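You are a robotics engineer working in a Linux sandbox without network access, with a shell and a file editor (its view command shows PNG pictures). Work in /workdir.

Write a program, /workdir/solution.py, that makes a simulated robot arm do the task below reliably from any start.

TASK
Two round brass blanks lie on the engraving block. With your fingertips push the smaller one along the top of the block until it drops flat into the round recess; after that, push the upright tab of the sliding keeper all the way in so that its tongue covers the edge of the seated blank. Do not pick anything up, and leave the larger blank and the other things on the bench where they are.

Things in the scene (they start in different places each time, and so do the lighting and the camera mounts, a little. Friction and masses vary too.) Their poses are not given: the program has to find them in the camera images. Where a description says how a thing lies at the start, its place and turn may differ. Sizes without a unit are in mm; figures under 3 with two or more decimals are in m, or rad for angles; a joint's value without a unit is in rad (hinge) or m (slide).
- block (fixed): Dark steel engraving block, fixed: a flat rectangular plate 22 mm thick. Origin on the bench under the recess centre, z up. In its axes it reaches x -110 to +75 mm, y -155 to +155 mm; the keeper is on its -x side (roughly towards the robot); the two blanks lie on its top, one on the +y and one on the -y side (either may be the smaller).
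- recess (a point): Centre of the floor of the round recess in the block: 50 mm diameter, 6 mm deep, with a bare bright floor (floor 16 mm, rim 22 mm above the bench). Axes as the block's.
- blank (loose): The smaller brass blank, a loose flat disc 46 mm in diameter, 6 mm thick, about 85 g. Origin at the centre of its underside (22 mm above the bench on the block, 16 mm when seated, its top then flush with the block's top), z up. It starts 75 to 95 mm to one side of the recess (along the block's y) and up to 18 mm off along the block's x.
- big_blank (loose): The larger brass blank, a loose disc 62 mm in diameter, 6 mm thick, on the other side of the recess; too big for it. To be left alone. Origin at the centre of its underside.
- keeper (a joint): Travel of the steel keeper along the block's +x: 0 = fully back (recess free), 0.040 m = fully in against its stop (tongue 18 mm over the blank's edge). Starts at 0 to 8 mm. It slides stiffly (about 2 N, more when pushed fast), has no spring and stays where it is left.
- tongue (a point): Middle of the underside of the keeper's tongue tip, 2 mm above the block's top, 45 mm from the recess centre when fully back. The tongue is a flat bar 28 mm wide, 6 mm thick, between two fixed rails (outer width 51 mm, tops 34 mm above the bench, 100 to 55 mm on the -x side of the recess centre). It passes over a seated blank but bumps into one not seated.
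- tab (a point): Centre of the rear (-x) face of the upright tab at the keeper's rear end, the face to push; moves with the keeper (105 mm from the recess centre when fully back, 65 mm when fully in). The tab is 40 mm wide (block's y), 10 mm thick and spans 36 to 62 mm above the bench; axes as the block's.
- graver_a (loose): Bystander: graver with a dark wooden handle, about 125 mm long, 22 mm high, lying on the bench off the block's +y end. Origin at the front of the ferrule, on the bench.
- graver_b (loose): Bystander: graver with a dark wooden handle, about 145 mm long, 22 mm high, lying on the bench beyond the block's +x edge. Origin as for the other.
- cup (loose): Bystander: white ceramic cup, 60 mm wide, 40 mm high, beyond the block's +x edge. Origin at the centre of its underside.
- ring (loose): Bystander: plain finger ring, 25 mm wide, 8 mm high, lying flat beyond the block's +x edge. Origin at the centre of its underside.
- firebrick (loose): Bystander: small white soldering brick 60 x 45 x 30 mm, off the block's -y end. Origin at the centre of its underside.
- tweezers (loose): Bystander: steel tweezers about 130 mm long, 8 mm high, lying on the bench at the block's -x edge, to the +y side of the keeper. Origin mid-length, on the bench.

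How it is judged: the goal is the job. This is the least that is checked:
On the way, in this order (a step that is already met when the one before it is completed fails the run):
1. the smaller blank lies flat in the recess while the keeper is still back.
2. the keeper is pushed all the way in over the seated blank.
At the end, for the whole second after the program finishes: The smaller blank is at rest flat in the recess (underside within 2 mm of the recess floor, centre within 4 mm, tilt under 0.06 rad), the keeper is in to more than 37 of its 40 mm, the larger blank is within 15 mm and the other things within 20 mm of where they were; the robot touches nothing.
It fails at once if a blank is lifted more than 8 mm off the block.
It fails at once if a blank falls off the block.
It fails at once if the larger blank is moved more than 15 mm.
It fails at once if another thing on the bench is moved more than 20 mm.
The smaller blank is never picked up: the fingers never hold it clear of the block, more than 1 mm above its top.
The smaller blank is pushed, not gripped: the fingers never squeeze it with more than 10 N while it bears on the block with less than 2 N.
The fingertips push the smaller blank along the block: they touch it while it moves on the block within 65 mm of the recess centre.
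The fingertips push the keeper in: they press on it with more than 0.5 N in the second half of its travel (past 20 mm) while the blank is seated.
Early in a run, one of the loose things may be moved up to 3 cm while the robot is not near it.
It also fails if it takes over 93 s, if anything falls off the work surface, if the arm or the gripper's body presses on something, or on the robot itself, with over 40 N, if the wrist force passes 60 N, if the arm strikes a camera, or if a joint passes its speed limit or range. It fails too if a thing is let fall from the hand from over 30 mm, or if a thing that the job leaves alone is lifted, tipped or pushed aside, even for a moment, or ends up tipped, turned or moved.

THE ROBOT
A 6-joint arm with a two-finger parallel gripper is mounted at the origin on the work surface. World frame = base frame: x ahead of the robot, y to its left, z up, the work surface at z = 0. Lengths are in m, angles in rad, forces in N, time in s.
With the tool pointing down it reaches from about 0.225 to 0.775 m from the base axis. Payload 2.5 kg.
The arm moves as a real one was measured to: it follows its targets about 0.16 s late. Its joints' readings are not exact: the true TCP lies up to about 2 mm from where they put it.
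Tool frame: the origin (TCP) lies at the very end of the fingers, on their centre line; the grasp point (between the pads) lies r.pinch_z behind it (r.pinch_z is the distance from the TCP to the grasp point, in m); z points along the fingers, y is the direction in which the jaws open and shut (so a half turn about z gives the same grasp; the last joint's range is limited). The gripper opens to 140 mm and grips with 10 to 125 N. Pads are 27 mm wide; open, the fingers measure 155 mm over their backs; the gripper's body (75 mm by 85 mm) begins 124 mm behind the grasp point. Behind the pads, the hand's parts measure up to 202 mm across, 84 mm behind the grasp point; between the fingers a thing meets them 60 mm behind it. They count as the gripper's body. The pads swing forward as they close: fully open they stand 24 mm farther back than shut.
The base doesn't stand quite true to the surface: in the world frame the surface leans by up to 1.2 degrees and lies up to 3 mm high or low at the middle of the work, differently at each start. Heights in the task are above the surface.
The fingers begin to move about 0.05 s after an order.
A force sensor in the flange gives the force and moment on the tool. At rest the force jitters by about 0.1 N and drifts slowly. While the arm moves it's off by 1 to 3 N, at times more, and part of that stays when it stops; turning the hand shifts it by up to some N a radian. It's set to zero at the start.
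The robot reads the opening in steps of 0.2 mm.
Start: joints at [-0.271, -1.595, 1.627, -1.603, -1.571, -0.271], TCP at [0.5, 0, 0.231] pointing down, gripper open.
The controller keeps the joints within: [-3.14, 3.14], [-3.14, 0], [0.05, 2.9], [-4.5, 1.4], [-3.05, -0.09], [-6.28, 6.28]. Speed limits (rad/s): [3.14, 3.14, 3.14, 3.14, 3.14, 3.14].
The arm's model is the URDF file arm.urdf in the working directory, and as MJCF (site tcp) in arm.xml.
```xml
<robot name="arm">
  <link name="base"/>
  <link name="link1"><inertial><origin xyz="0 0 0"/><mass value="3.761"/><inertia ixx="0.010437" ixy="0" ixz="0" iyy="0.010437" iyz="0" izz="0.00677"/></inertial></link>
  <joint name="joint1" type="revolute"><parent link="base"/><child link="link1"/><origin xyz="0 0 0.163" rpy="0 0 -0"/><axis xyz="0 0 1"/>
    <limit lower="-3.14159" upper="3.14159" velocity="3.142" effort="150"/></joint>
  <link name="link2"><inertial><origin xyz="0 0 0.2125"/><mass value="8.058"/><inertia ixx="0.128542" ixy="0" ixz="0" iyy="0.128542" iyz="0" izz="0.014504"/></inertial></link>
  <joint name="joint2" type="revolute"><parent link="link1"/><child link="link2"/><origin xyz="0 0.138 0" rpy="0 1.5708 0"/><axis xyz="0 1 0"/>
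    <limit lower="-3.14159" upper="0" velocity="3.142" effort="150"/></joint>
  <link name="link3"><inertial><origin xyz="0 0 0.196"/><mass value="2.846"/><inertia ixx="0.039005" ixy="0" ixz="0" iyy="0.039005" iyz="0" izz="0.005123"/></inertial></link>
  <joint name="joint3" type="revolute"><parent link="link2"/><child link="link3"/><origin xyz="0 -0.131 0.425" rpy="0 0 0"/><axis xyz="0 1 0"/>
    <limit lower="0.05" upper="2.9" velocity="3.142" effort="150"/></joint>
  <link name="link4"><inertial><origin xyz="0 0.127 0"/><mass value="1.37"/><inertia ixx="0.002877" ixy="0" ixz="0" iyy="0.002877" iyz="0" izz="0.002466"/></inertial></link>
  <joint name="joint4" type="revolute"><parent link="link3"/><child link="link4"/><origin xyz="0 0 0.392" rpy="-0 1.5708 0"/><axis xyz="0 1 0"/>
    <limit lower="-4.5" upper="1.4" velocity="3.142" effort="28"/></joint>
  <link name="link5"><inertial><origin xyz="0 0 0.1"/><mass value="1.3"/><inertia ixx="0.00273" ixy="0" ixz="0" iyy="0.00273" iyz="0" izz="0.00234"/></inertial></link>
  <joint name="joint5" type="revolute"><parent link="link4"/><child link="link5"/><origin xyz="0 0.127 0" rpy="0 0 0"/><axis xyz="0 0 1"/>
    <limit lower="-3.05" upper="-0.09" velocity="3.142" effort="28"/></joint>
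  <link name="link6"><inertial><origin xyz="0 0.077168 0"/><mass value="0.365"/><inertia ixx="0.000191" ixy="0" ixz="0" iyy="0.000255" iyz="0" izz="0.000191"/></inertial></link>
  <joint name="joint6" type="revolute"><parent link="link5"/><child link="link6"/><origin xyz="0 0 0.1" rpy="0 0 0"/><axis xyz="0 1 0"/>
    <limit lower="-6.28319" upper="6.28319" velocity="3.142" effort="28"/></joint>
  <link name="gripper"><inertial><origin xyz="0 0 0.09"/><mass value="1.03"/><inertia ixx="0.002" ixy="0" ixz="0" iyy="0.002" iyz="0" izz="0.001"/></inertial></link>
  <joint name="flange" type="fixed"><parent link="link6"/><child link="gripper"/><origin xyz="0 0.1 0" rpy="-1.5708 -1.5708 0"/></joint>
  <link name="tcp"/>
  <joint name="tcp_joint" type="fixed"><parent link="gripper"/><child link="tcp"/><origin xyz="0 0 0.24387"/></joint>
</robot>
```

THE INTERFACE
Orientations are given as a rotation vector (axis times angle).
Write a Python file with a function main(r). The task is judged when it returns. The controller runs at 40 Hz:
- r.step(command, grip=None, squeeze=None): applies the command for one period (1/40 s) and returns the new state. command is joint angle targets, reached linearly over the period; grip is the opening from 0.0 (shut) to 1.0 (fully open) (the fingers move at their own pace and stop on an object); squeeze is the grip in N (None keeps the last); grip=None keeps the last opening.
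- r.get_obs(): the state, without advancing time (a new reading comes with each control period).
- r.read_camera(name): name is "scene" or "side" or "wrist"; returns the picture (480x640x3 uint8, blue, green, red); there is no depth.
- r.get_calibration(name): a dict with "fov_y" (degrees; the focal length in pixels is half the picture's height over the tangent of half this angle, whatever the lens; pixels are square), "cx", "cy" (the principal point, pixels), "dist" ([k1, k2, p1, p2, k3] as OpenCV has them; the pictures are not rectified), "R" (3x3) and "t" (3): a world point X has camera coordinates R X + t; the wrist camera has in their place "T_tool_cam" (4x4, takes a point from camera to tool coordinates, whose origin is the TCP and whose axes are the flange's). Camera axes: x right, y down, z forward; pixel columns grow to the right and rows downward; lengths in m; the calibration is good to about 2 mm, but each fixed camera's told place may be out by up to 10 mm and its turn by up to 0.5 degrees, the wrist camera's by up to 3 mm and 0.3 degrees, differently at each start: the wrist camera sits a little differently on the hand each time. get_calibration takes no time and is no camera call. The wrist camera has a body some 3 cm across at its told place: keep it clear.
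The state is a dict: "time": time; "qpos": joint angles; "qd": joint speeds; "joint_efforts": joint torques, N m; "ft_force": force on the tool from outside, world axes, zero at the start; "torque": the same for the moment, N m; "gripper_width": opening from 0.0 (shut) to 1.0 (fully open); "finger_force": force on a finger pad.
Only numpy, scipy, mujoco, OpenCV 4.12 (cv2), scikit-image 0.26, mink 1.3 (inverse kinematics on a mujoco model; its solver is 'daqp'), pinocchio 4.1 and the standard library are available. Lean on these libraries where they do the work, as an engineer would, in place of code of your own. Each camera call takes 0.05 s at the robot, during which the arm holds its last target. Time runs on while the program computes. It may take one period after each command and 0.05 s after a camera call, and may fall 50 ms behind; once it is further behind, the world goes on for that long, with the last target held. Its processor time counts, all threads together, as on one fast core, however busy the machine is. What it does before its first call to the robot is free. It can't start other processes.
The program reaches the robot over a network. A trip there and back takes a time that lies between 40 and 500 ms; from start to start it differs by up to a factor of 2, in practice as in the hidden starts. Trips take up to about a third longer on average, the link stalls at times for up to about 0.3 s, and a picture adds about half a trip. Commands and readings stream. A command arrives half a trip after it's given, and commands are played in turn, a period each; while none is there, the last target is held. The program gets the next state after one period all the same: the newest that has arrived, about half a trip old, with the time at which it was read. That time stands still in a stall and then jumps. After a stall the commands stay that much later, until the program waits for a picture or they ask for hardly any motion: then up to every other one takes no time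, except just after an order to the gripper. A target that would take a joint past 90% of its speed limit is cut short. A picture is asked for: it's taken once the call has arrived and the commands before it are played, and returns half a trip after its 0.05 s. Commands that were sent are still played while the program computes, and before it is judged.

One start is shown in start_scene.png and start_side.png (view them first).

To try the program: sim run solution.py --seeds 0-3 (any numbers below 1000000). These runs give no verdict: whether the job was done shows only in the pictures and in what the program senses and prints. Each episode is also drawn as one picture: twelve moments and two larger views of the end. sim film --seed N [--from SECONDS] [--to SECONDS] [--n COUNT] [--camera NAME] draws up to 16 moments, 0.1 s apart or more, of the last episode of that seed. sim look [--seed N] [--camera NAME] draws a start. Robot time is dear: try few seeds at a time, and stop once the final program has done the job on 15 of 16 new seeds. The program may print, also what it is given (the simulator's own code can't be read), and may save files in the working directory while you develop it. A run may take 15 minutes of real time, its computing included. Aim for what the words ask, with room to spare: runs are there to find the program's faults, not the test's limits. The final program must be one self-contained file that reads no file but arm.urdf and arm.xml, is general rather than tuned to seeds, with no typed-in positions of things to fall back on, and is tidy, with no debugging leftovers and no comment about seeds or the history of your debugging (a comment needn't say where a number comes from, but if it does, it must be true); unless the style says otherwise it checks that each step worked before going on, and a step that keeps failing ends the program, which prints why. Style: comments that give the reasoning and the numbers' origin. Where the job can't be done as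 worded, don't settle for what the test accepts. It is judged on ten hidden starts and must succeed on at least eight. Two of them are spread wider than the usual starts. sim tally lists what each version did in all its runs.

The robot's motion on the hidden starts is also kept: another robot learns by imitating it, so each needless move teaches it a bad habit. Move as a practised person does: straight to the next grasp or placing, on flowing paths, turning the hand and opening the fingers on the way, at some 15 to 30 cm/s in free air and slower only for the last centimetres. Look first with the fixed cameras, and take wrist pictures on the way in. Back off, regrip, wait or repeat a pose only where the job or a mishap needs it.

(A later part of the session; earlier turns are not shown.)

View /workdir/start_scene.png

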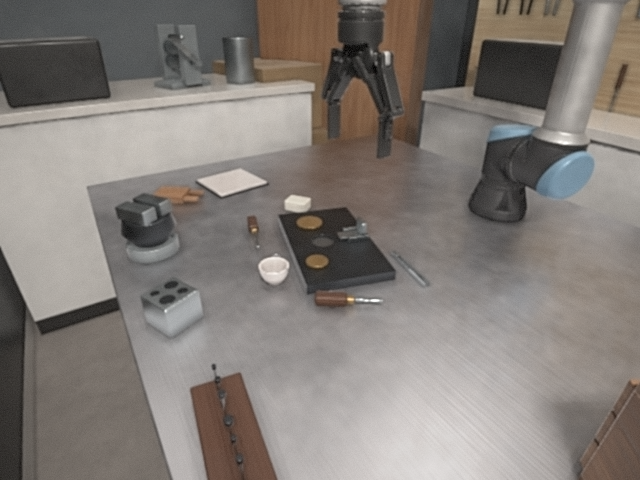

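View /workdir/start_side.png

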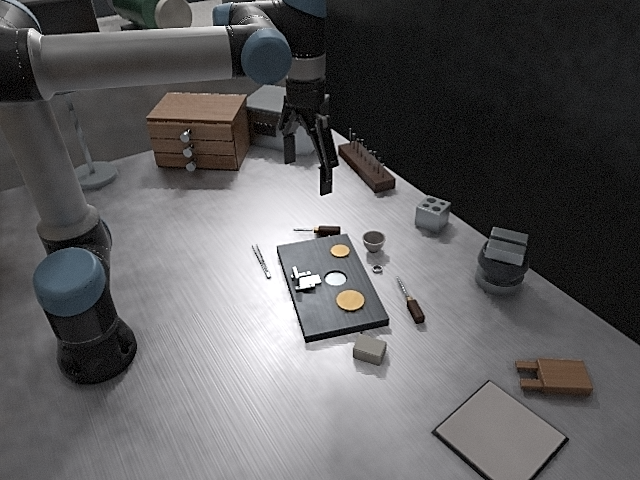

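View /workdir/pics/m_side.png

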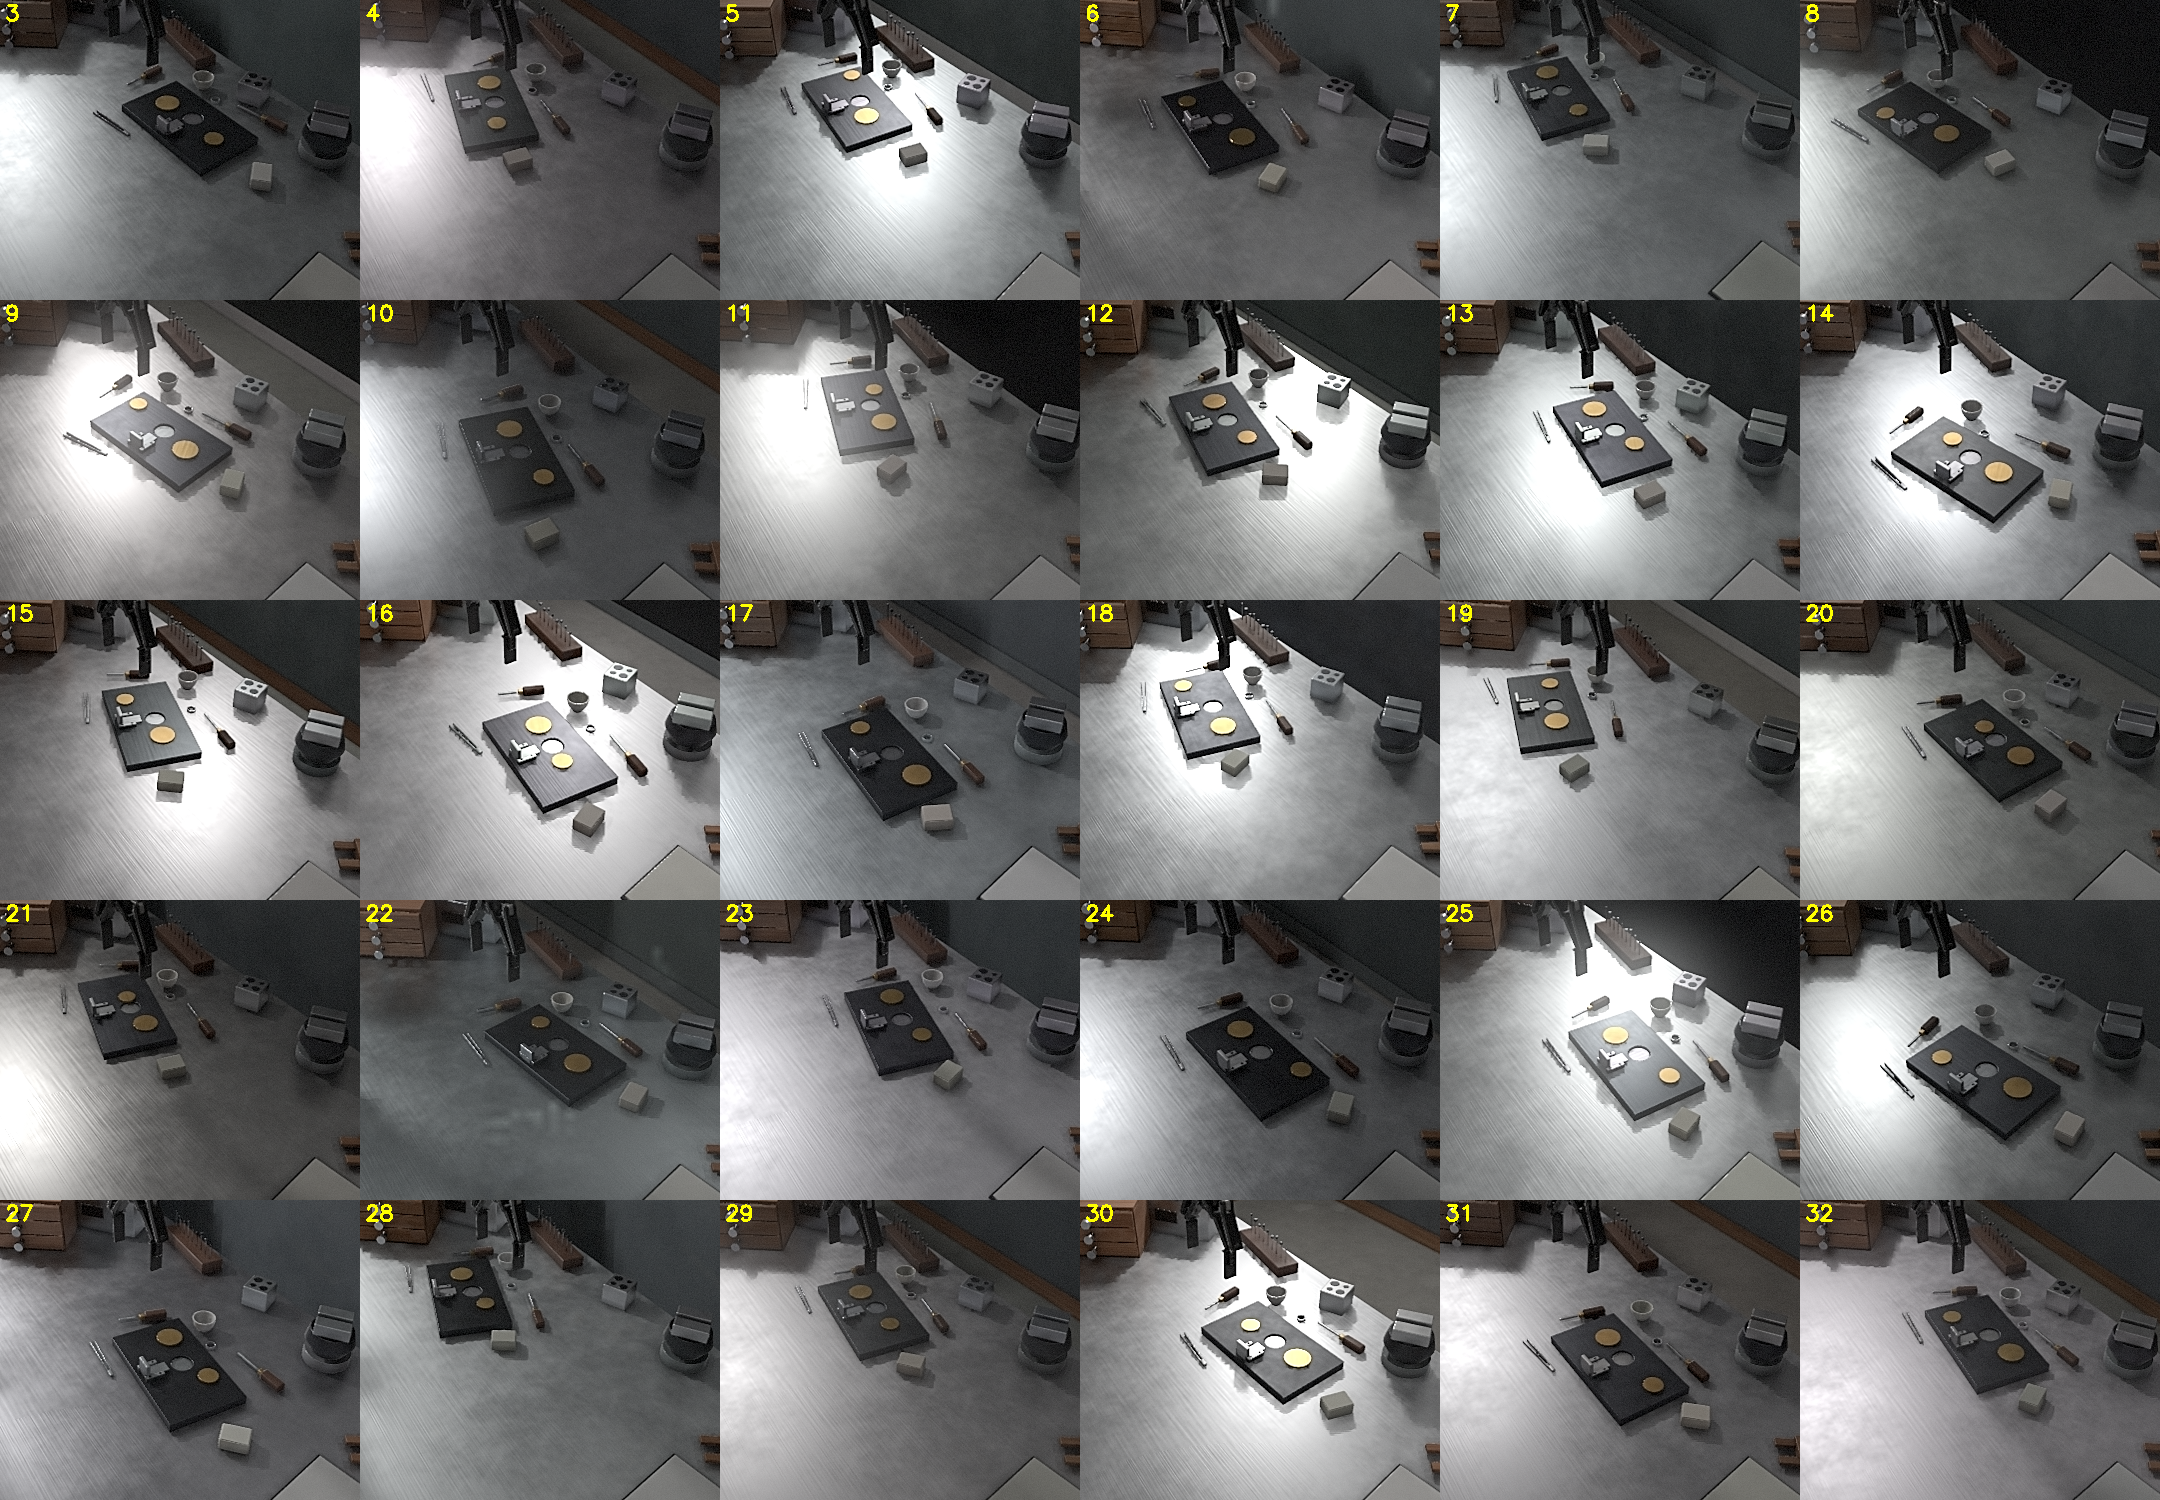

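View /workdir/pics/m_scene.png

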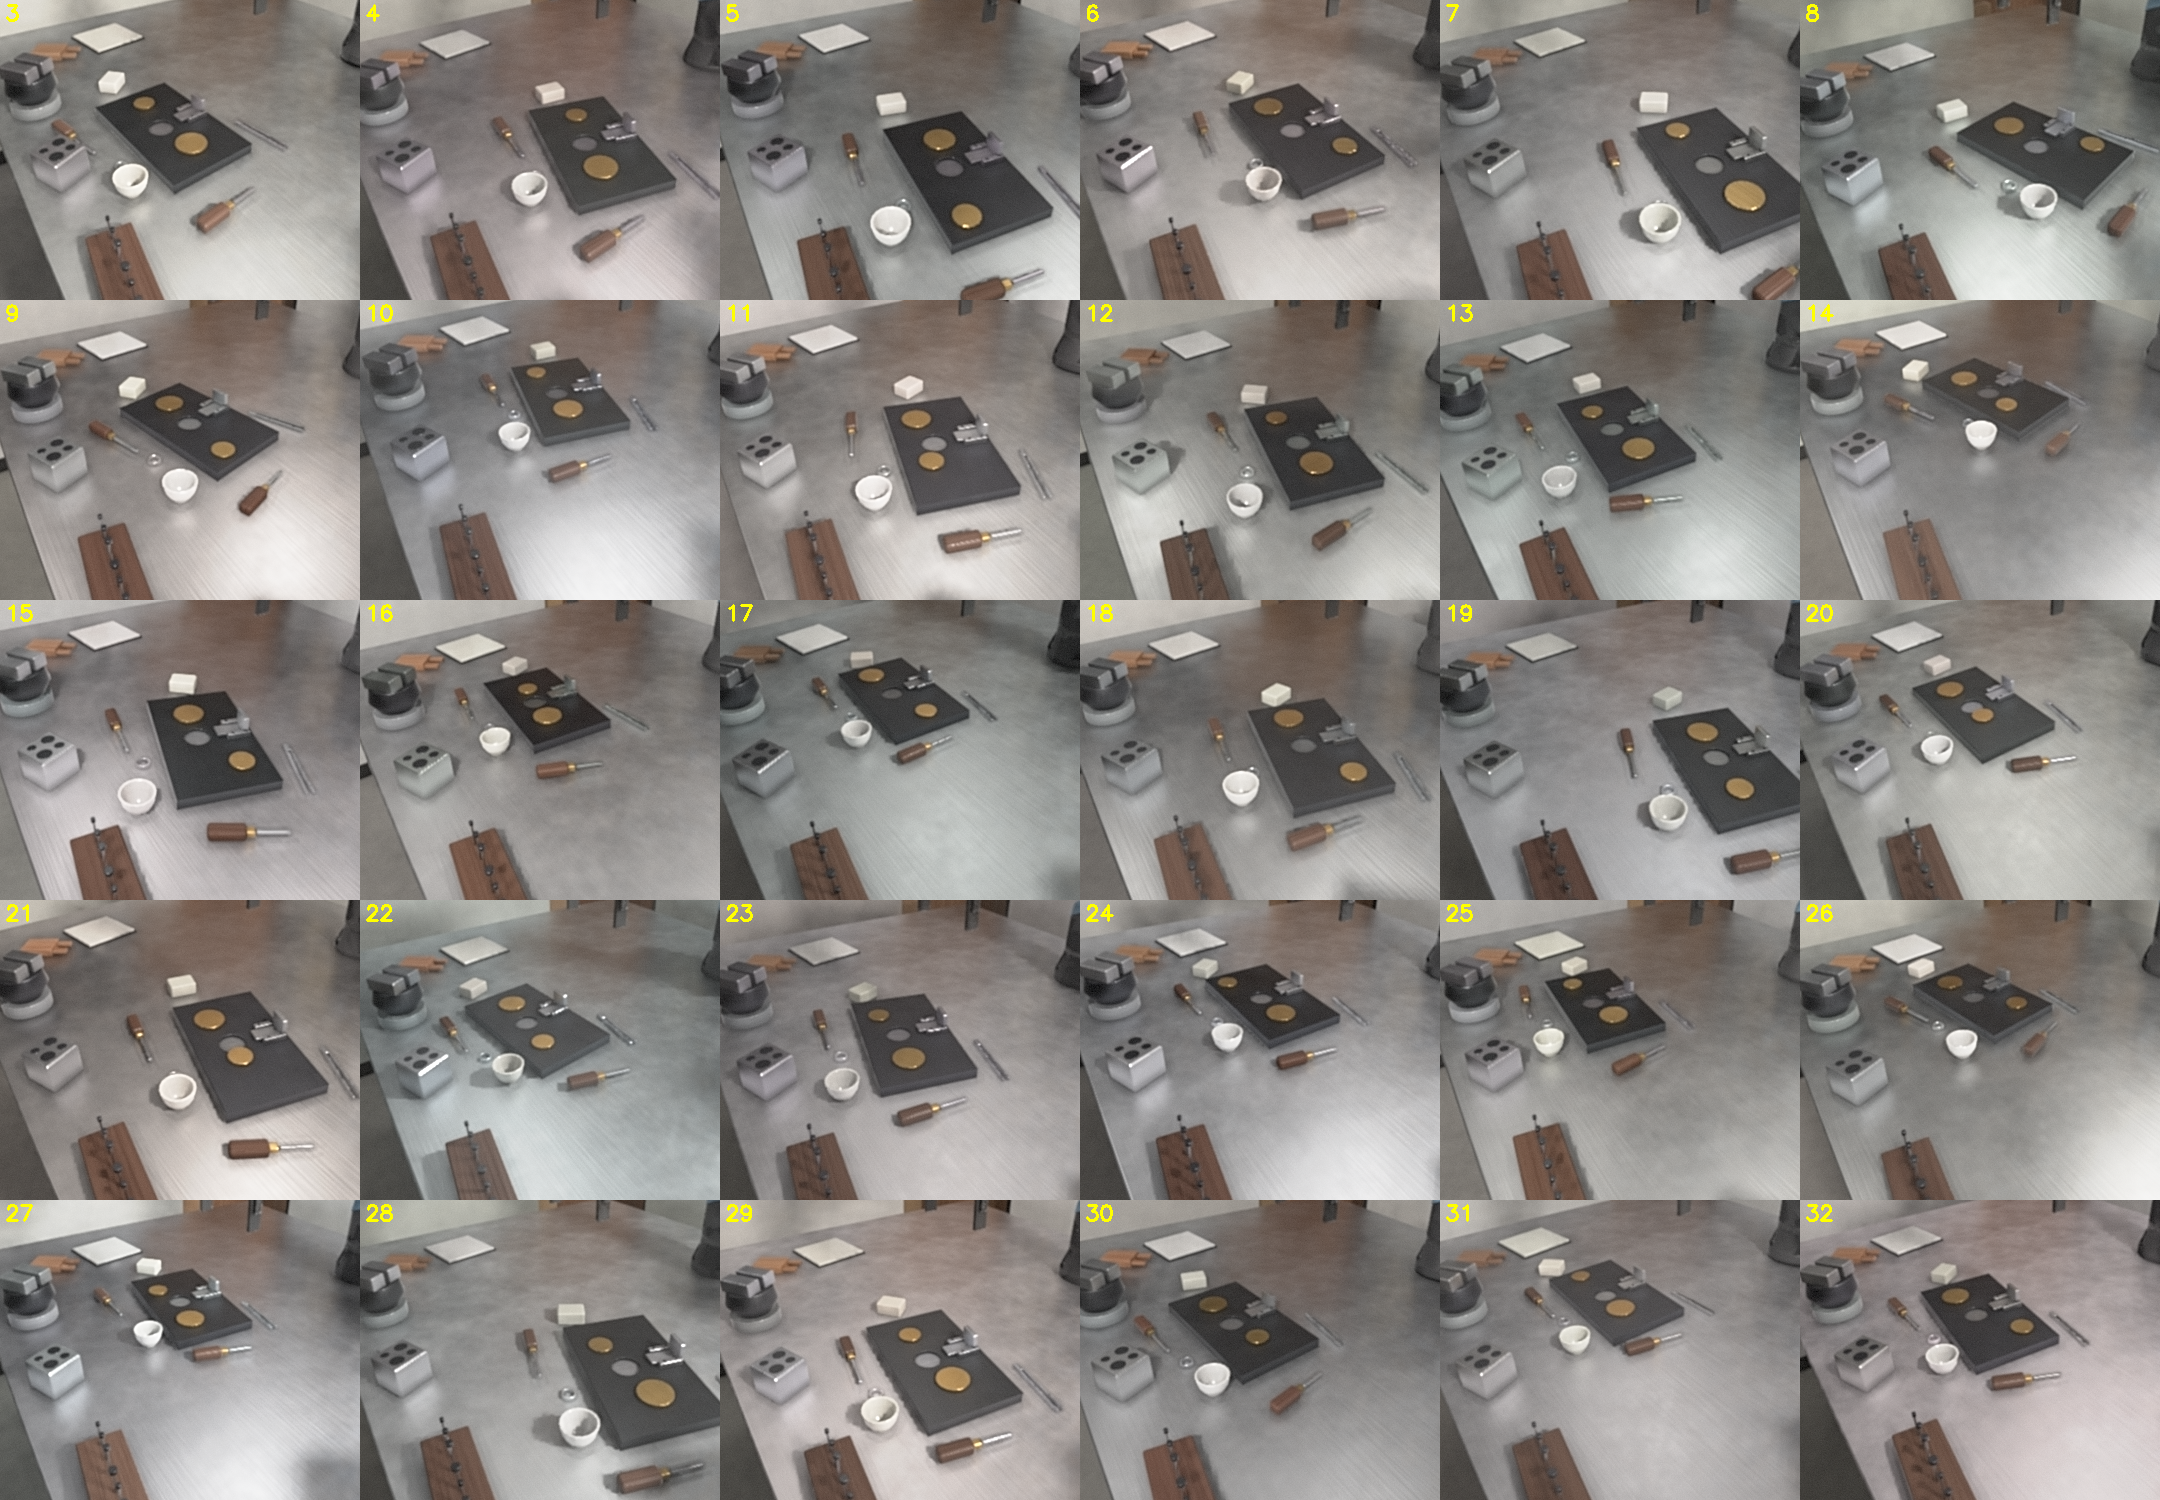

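```bash
cd /workdir; python3 - <<'EOF'
import pickle,glob,cv2,numpy as np
D=[pickle.load(open(f,'rb')) for f in sorted(glob.glob('data/p*.pkl'))]
def g(im): return (255*(im/255.)**0.6).astype(np.uint8)
z=lambda im,x,y,w,h,s: cv2.resize(g(im[y:y+h,x:x+w]),None,fx=s,fy=s,interpolation=cv2.INTER_CUBIC)
a=np.hstack([z(D[0]['img']['wrist'],290,90,220,210,3),z(D[1]['img']['wrist'],0,0,220,210,3),z(D[2]['img']['wrist'],210,50,220,210,3)])
b=np.vstack([np.hstack([z(d['img']['wrist'],30,275,110,80,6),z(d['img']['wrist'],400,275,110,80,6),z(d['img']['wrist2'],215,260,110,80,6)]) for d in D])
cv2.imwrite('pics/m.png',np.vstack([a,b]))
EOF
```

View /workdir/pics/m.png

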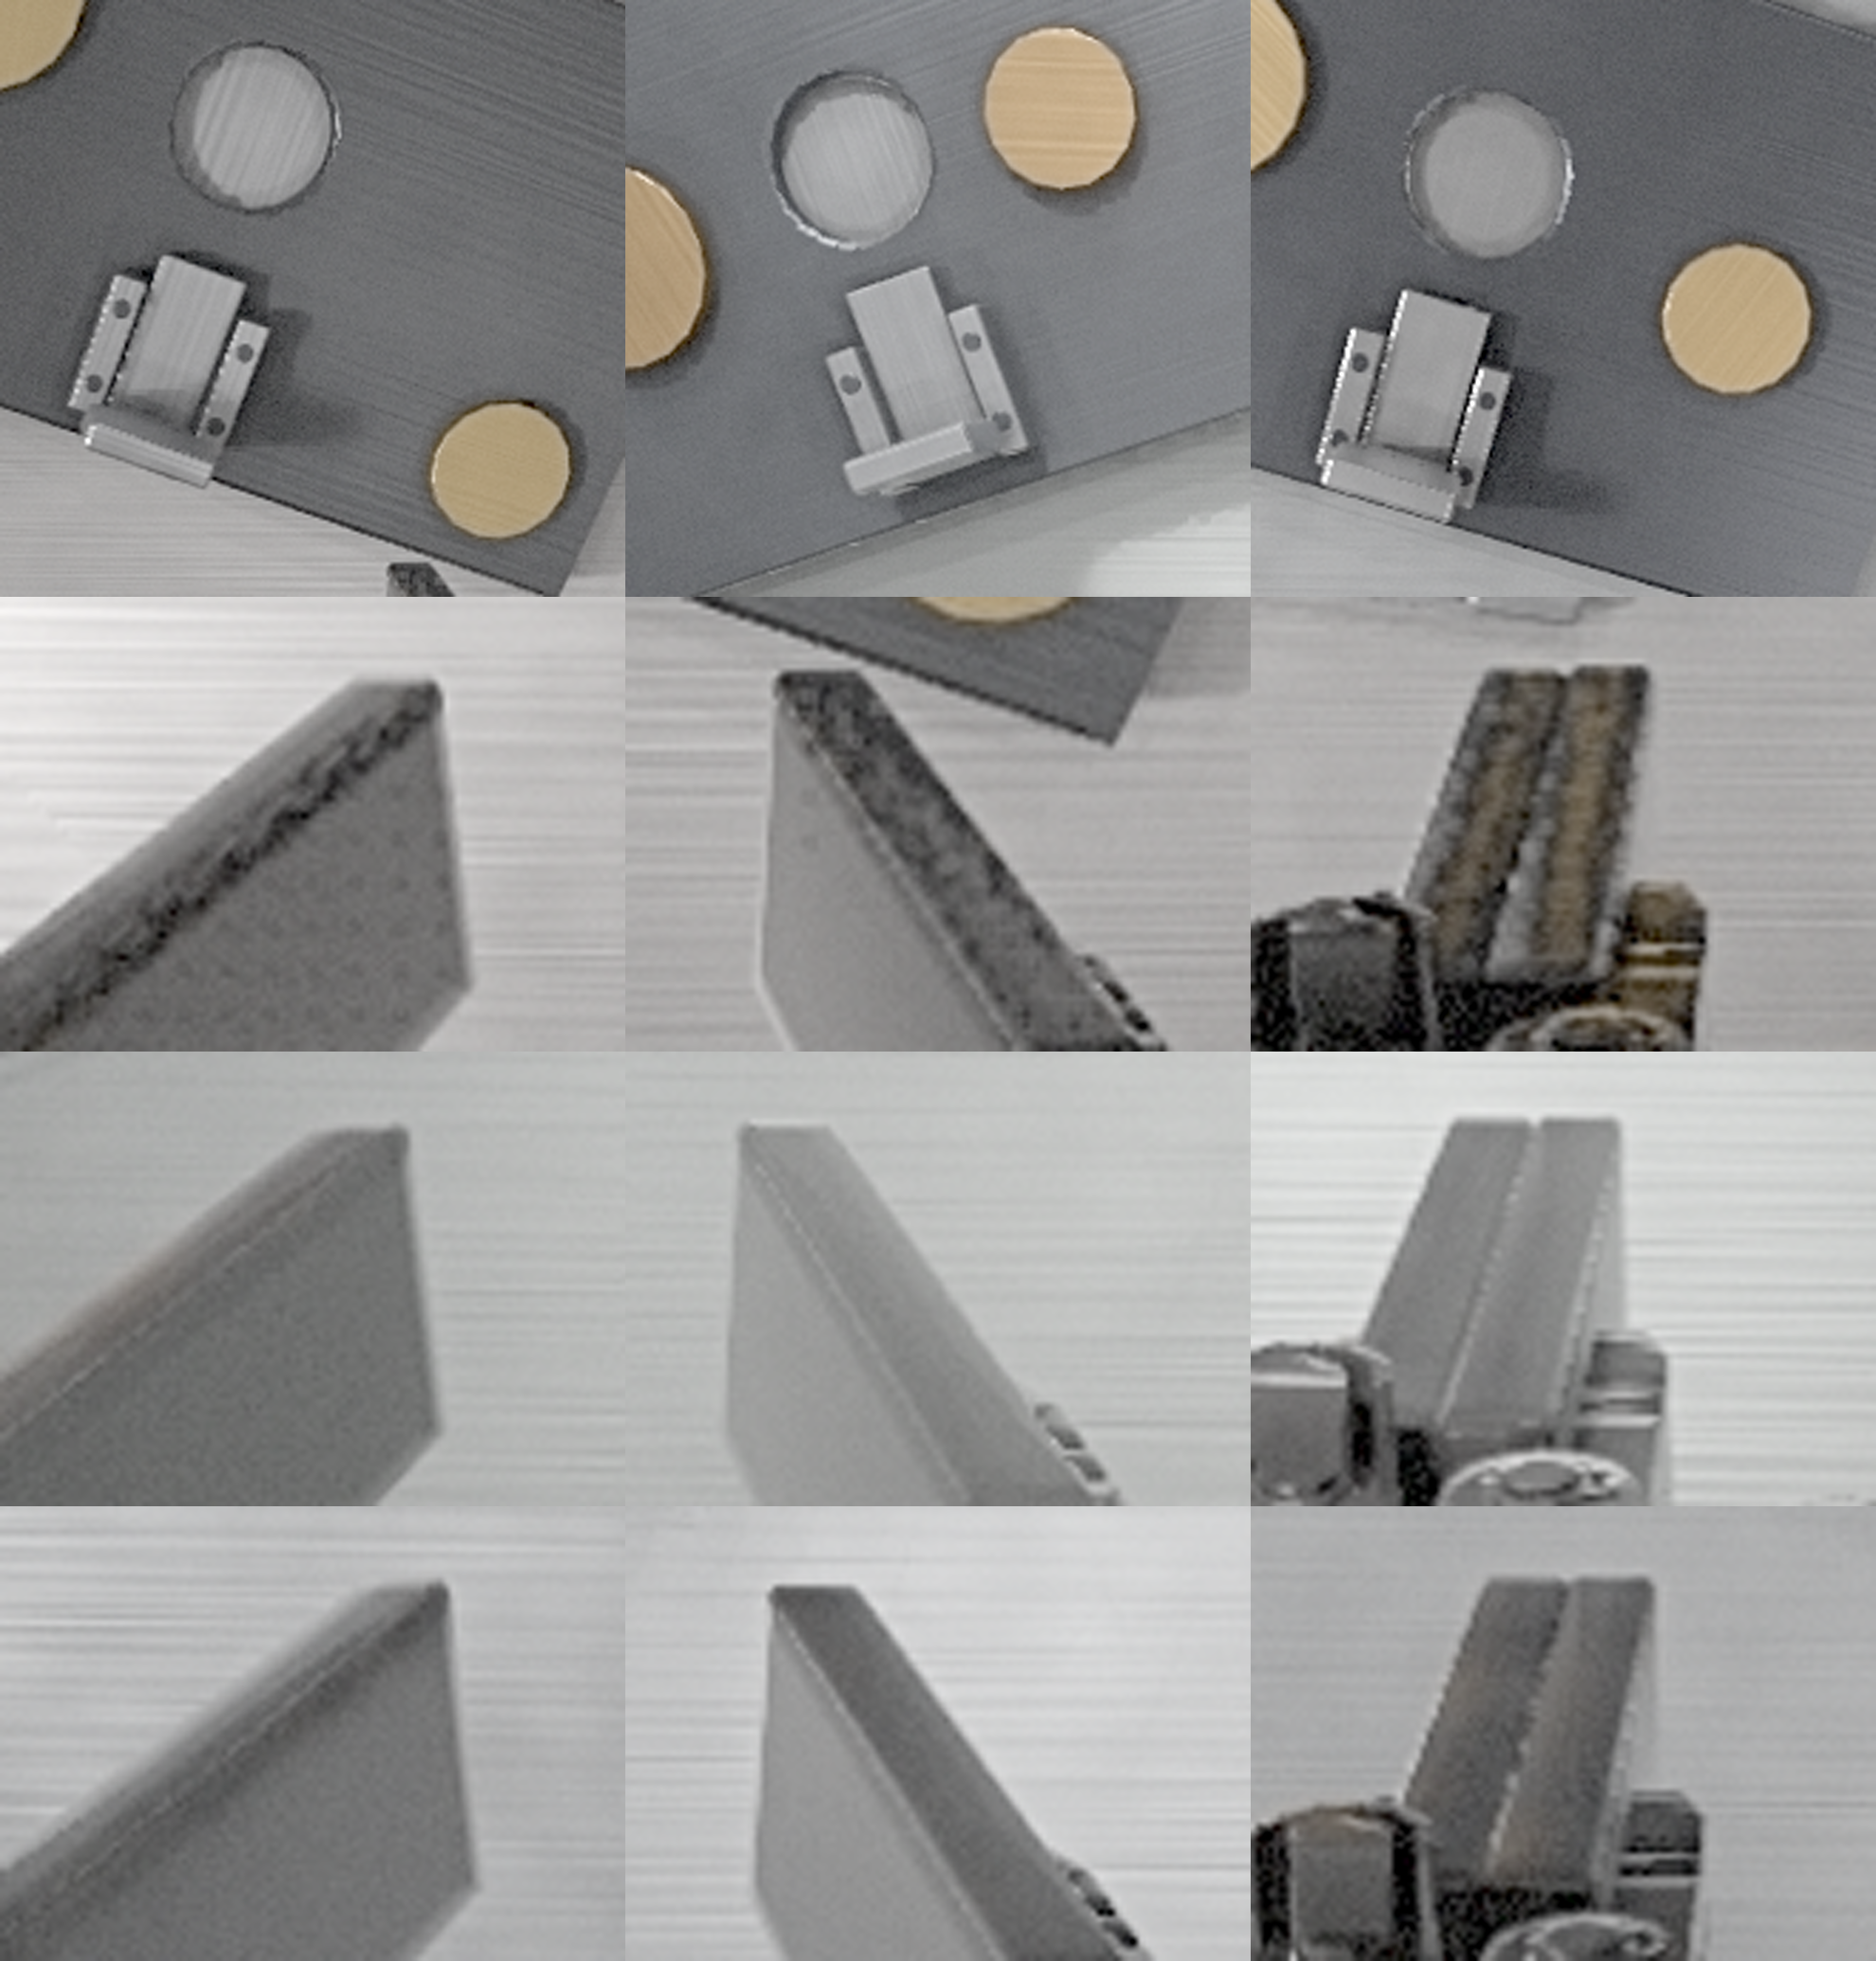

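```bash
cd /workdir; for s in $(seq 3 32); do for c in wrist; do p=$(sim look --seed $s --camera $c | sed 's/picture: //'); mv $p looks/${c}_$s.png; done; done; python3 - <<'EOF'
import cv2,numpy as np
ims=[]
for s in range(3,33):
    im=cv2.resize(cv2.imread(f'/workdir/looks/wrist_{s}.png'),(360,270),interpolation=cv2.INTER_AREA)
    cv2.putText(im,str(s),(5,20),0,0.7,(0,255,255),2); ims.append(im)
cv2.imwrite(f'/workdir/pics/m.png',np.vstack([np.hstack(ims[i:i+6]) for i in range(0,30,6)]))
EOF
```

View /workdir/pics/m.png

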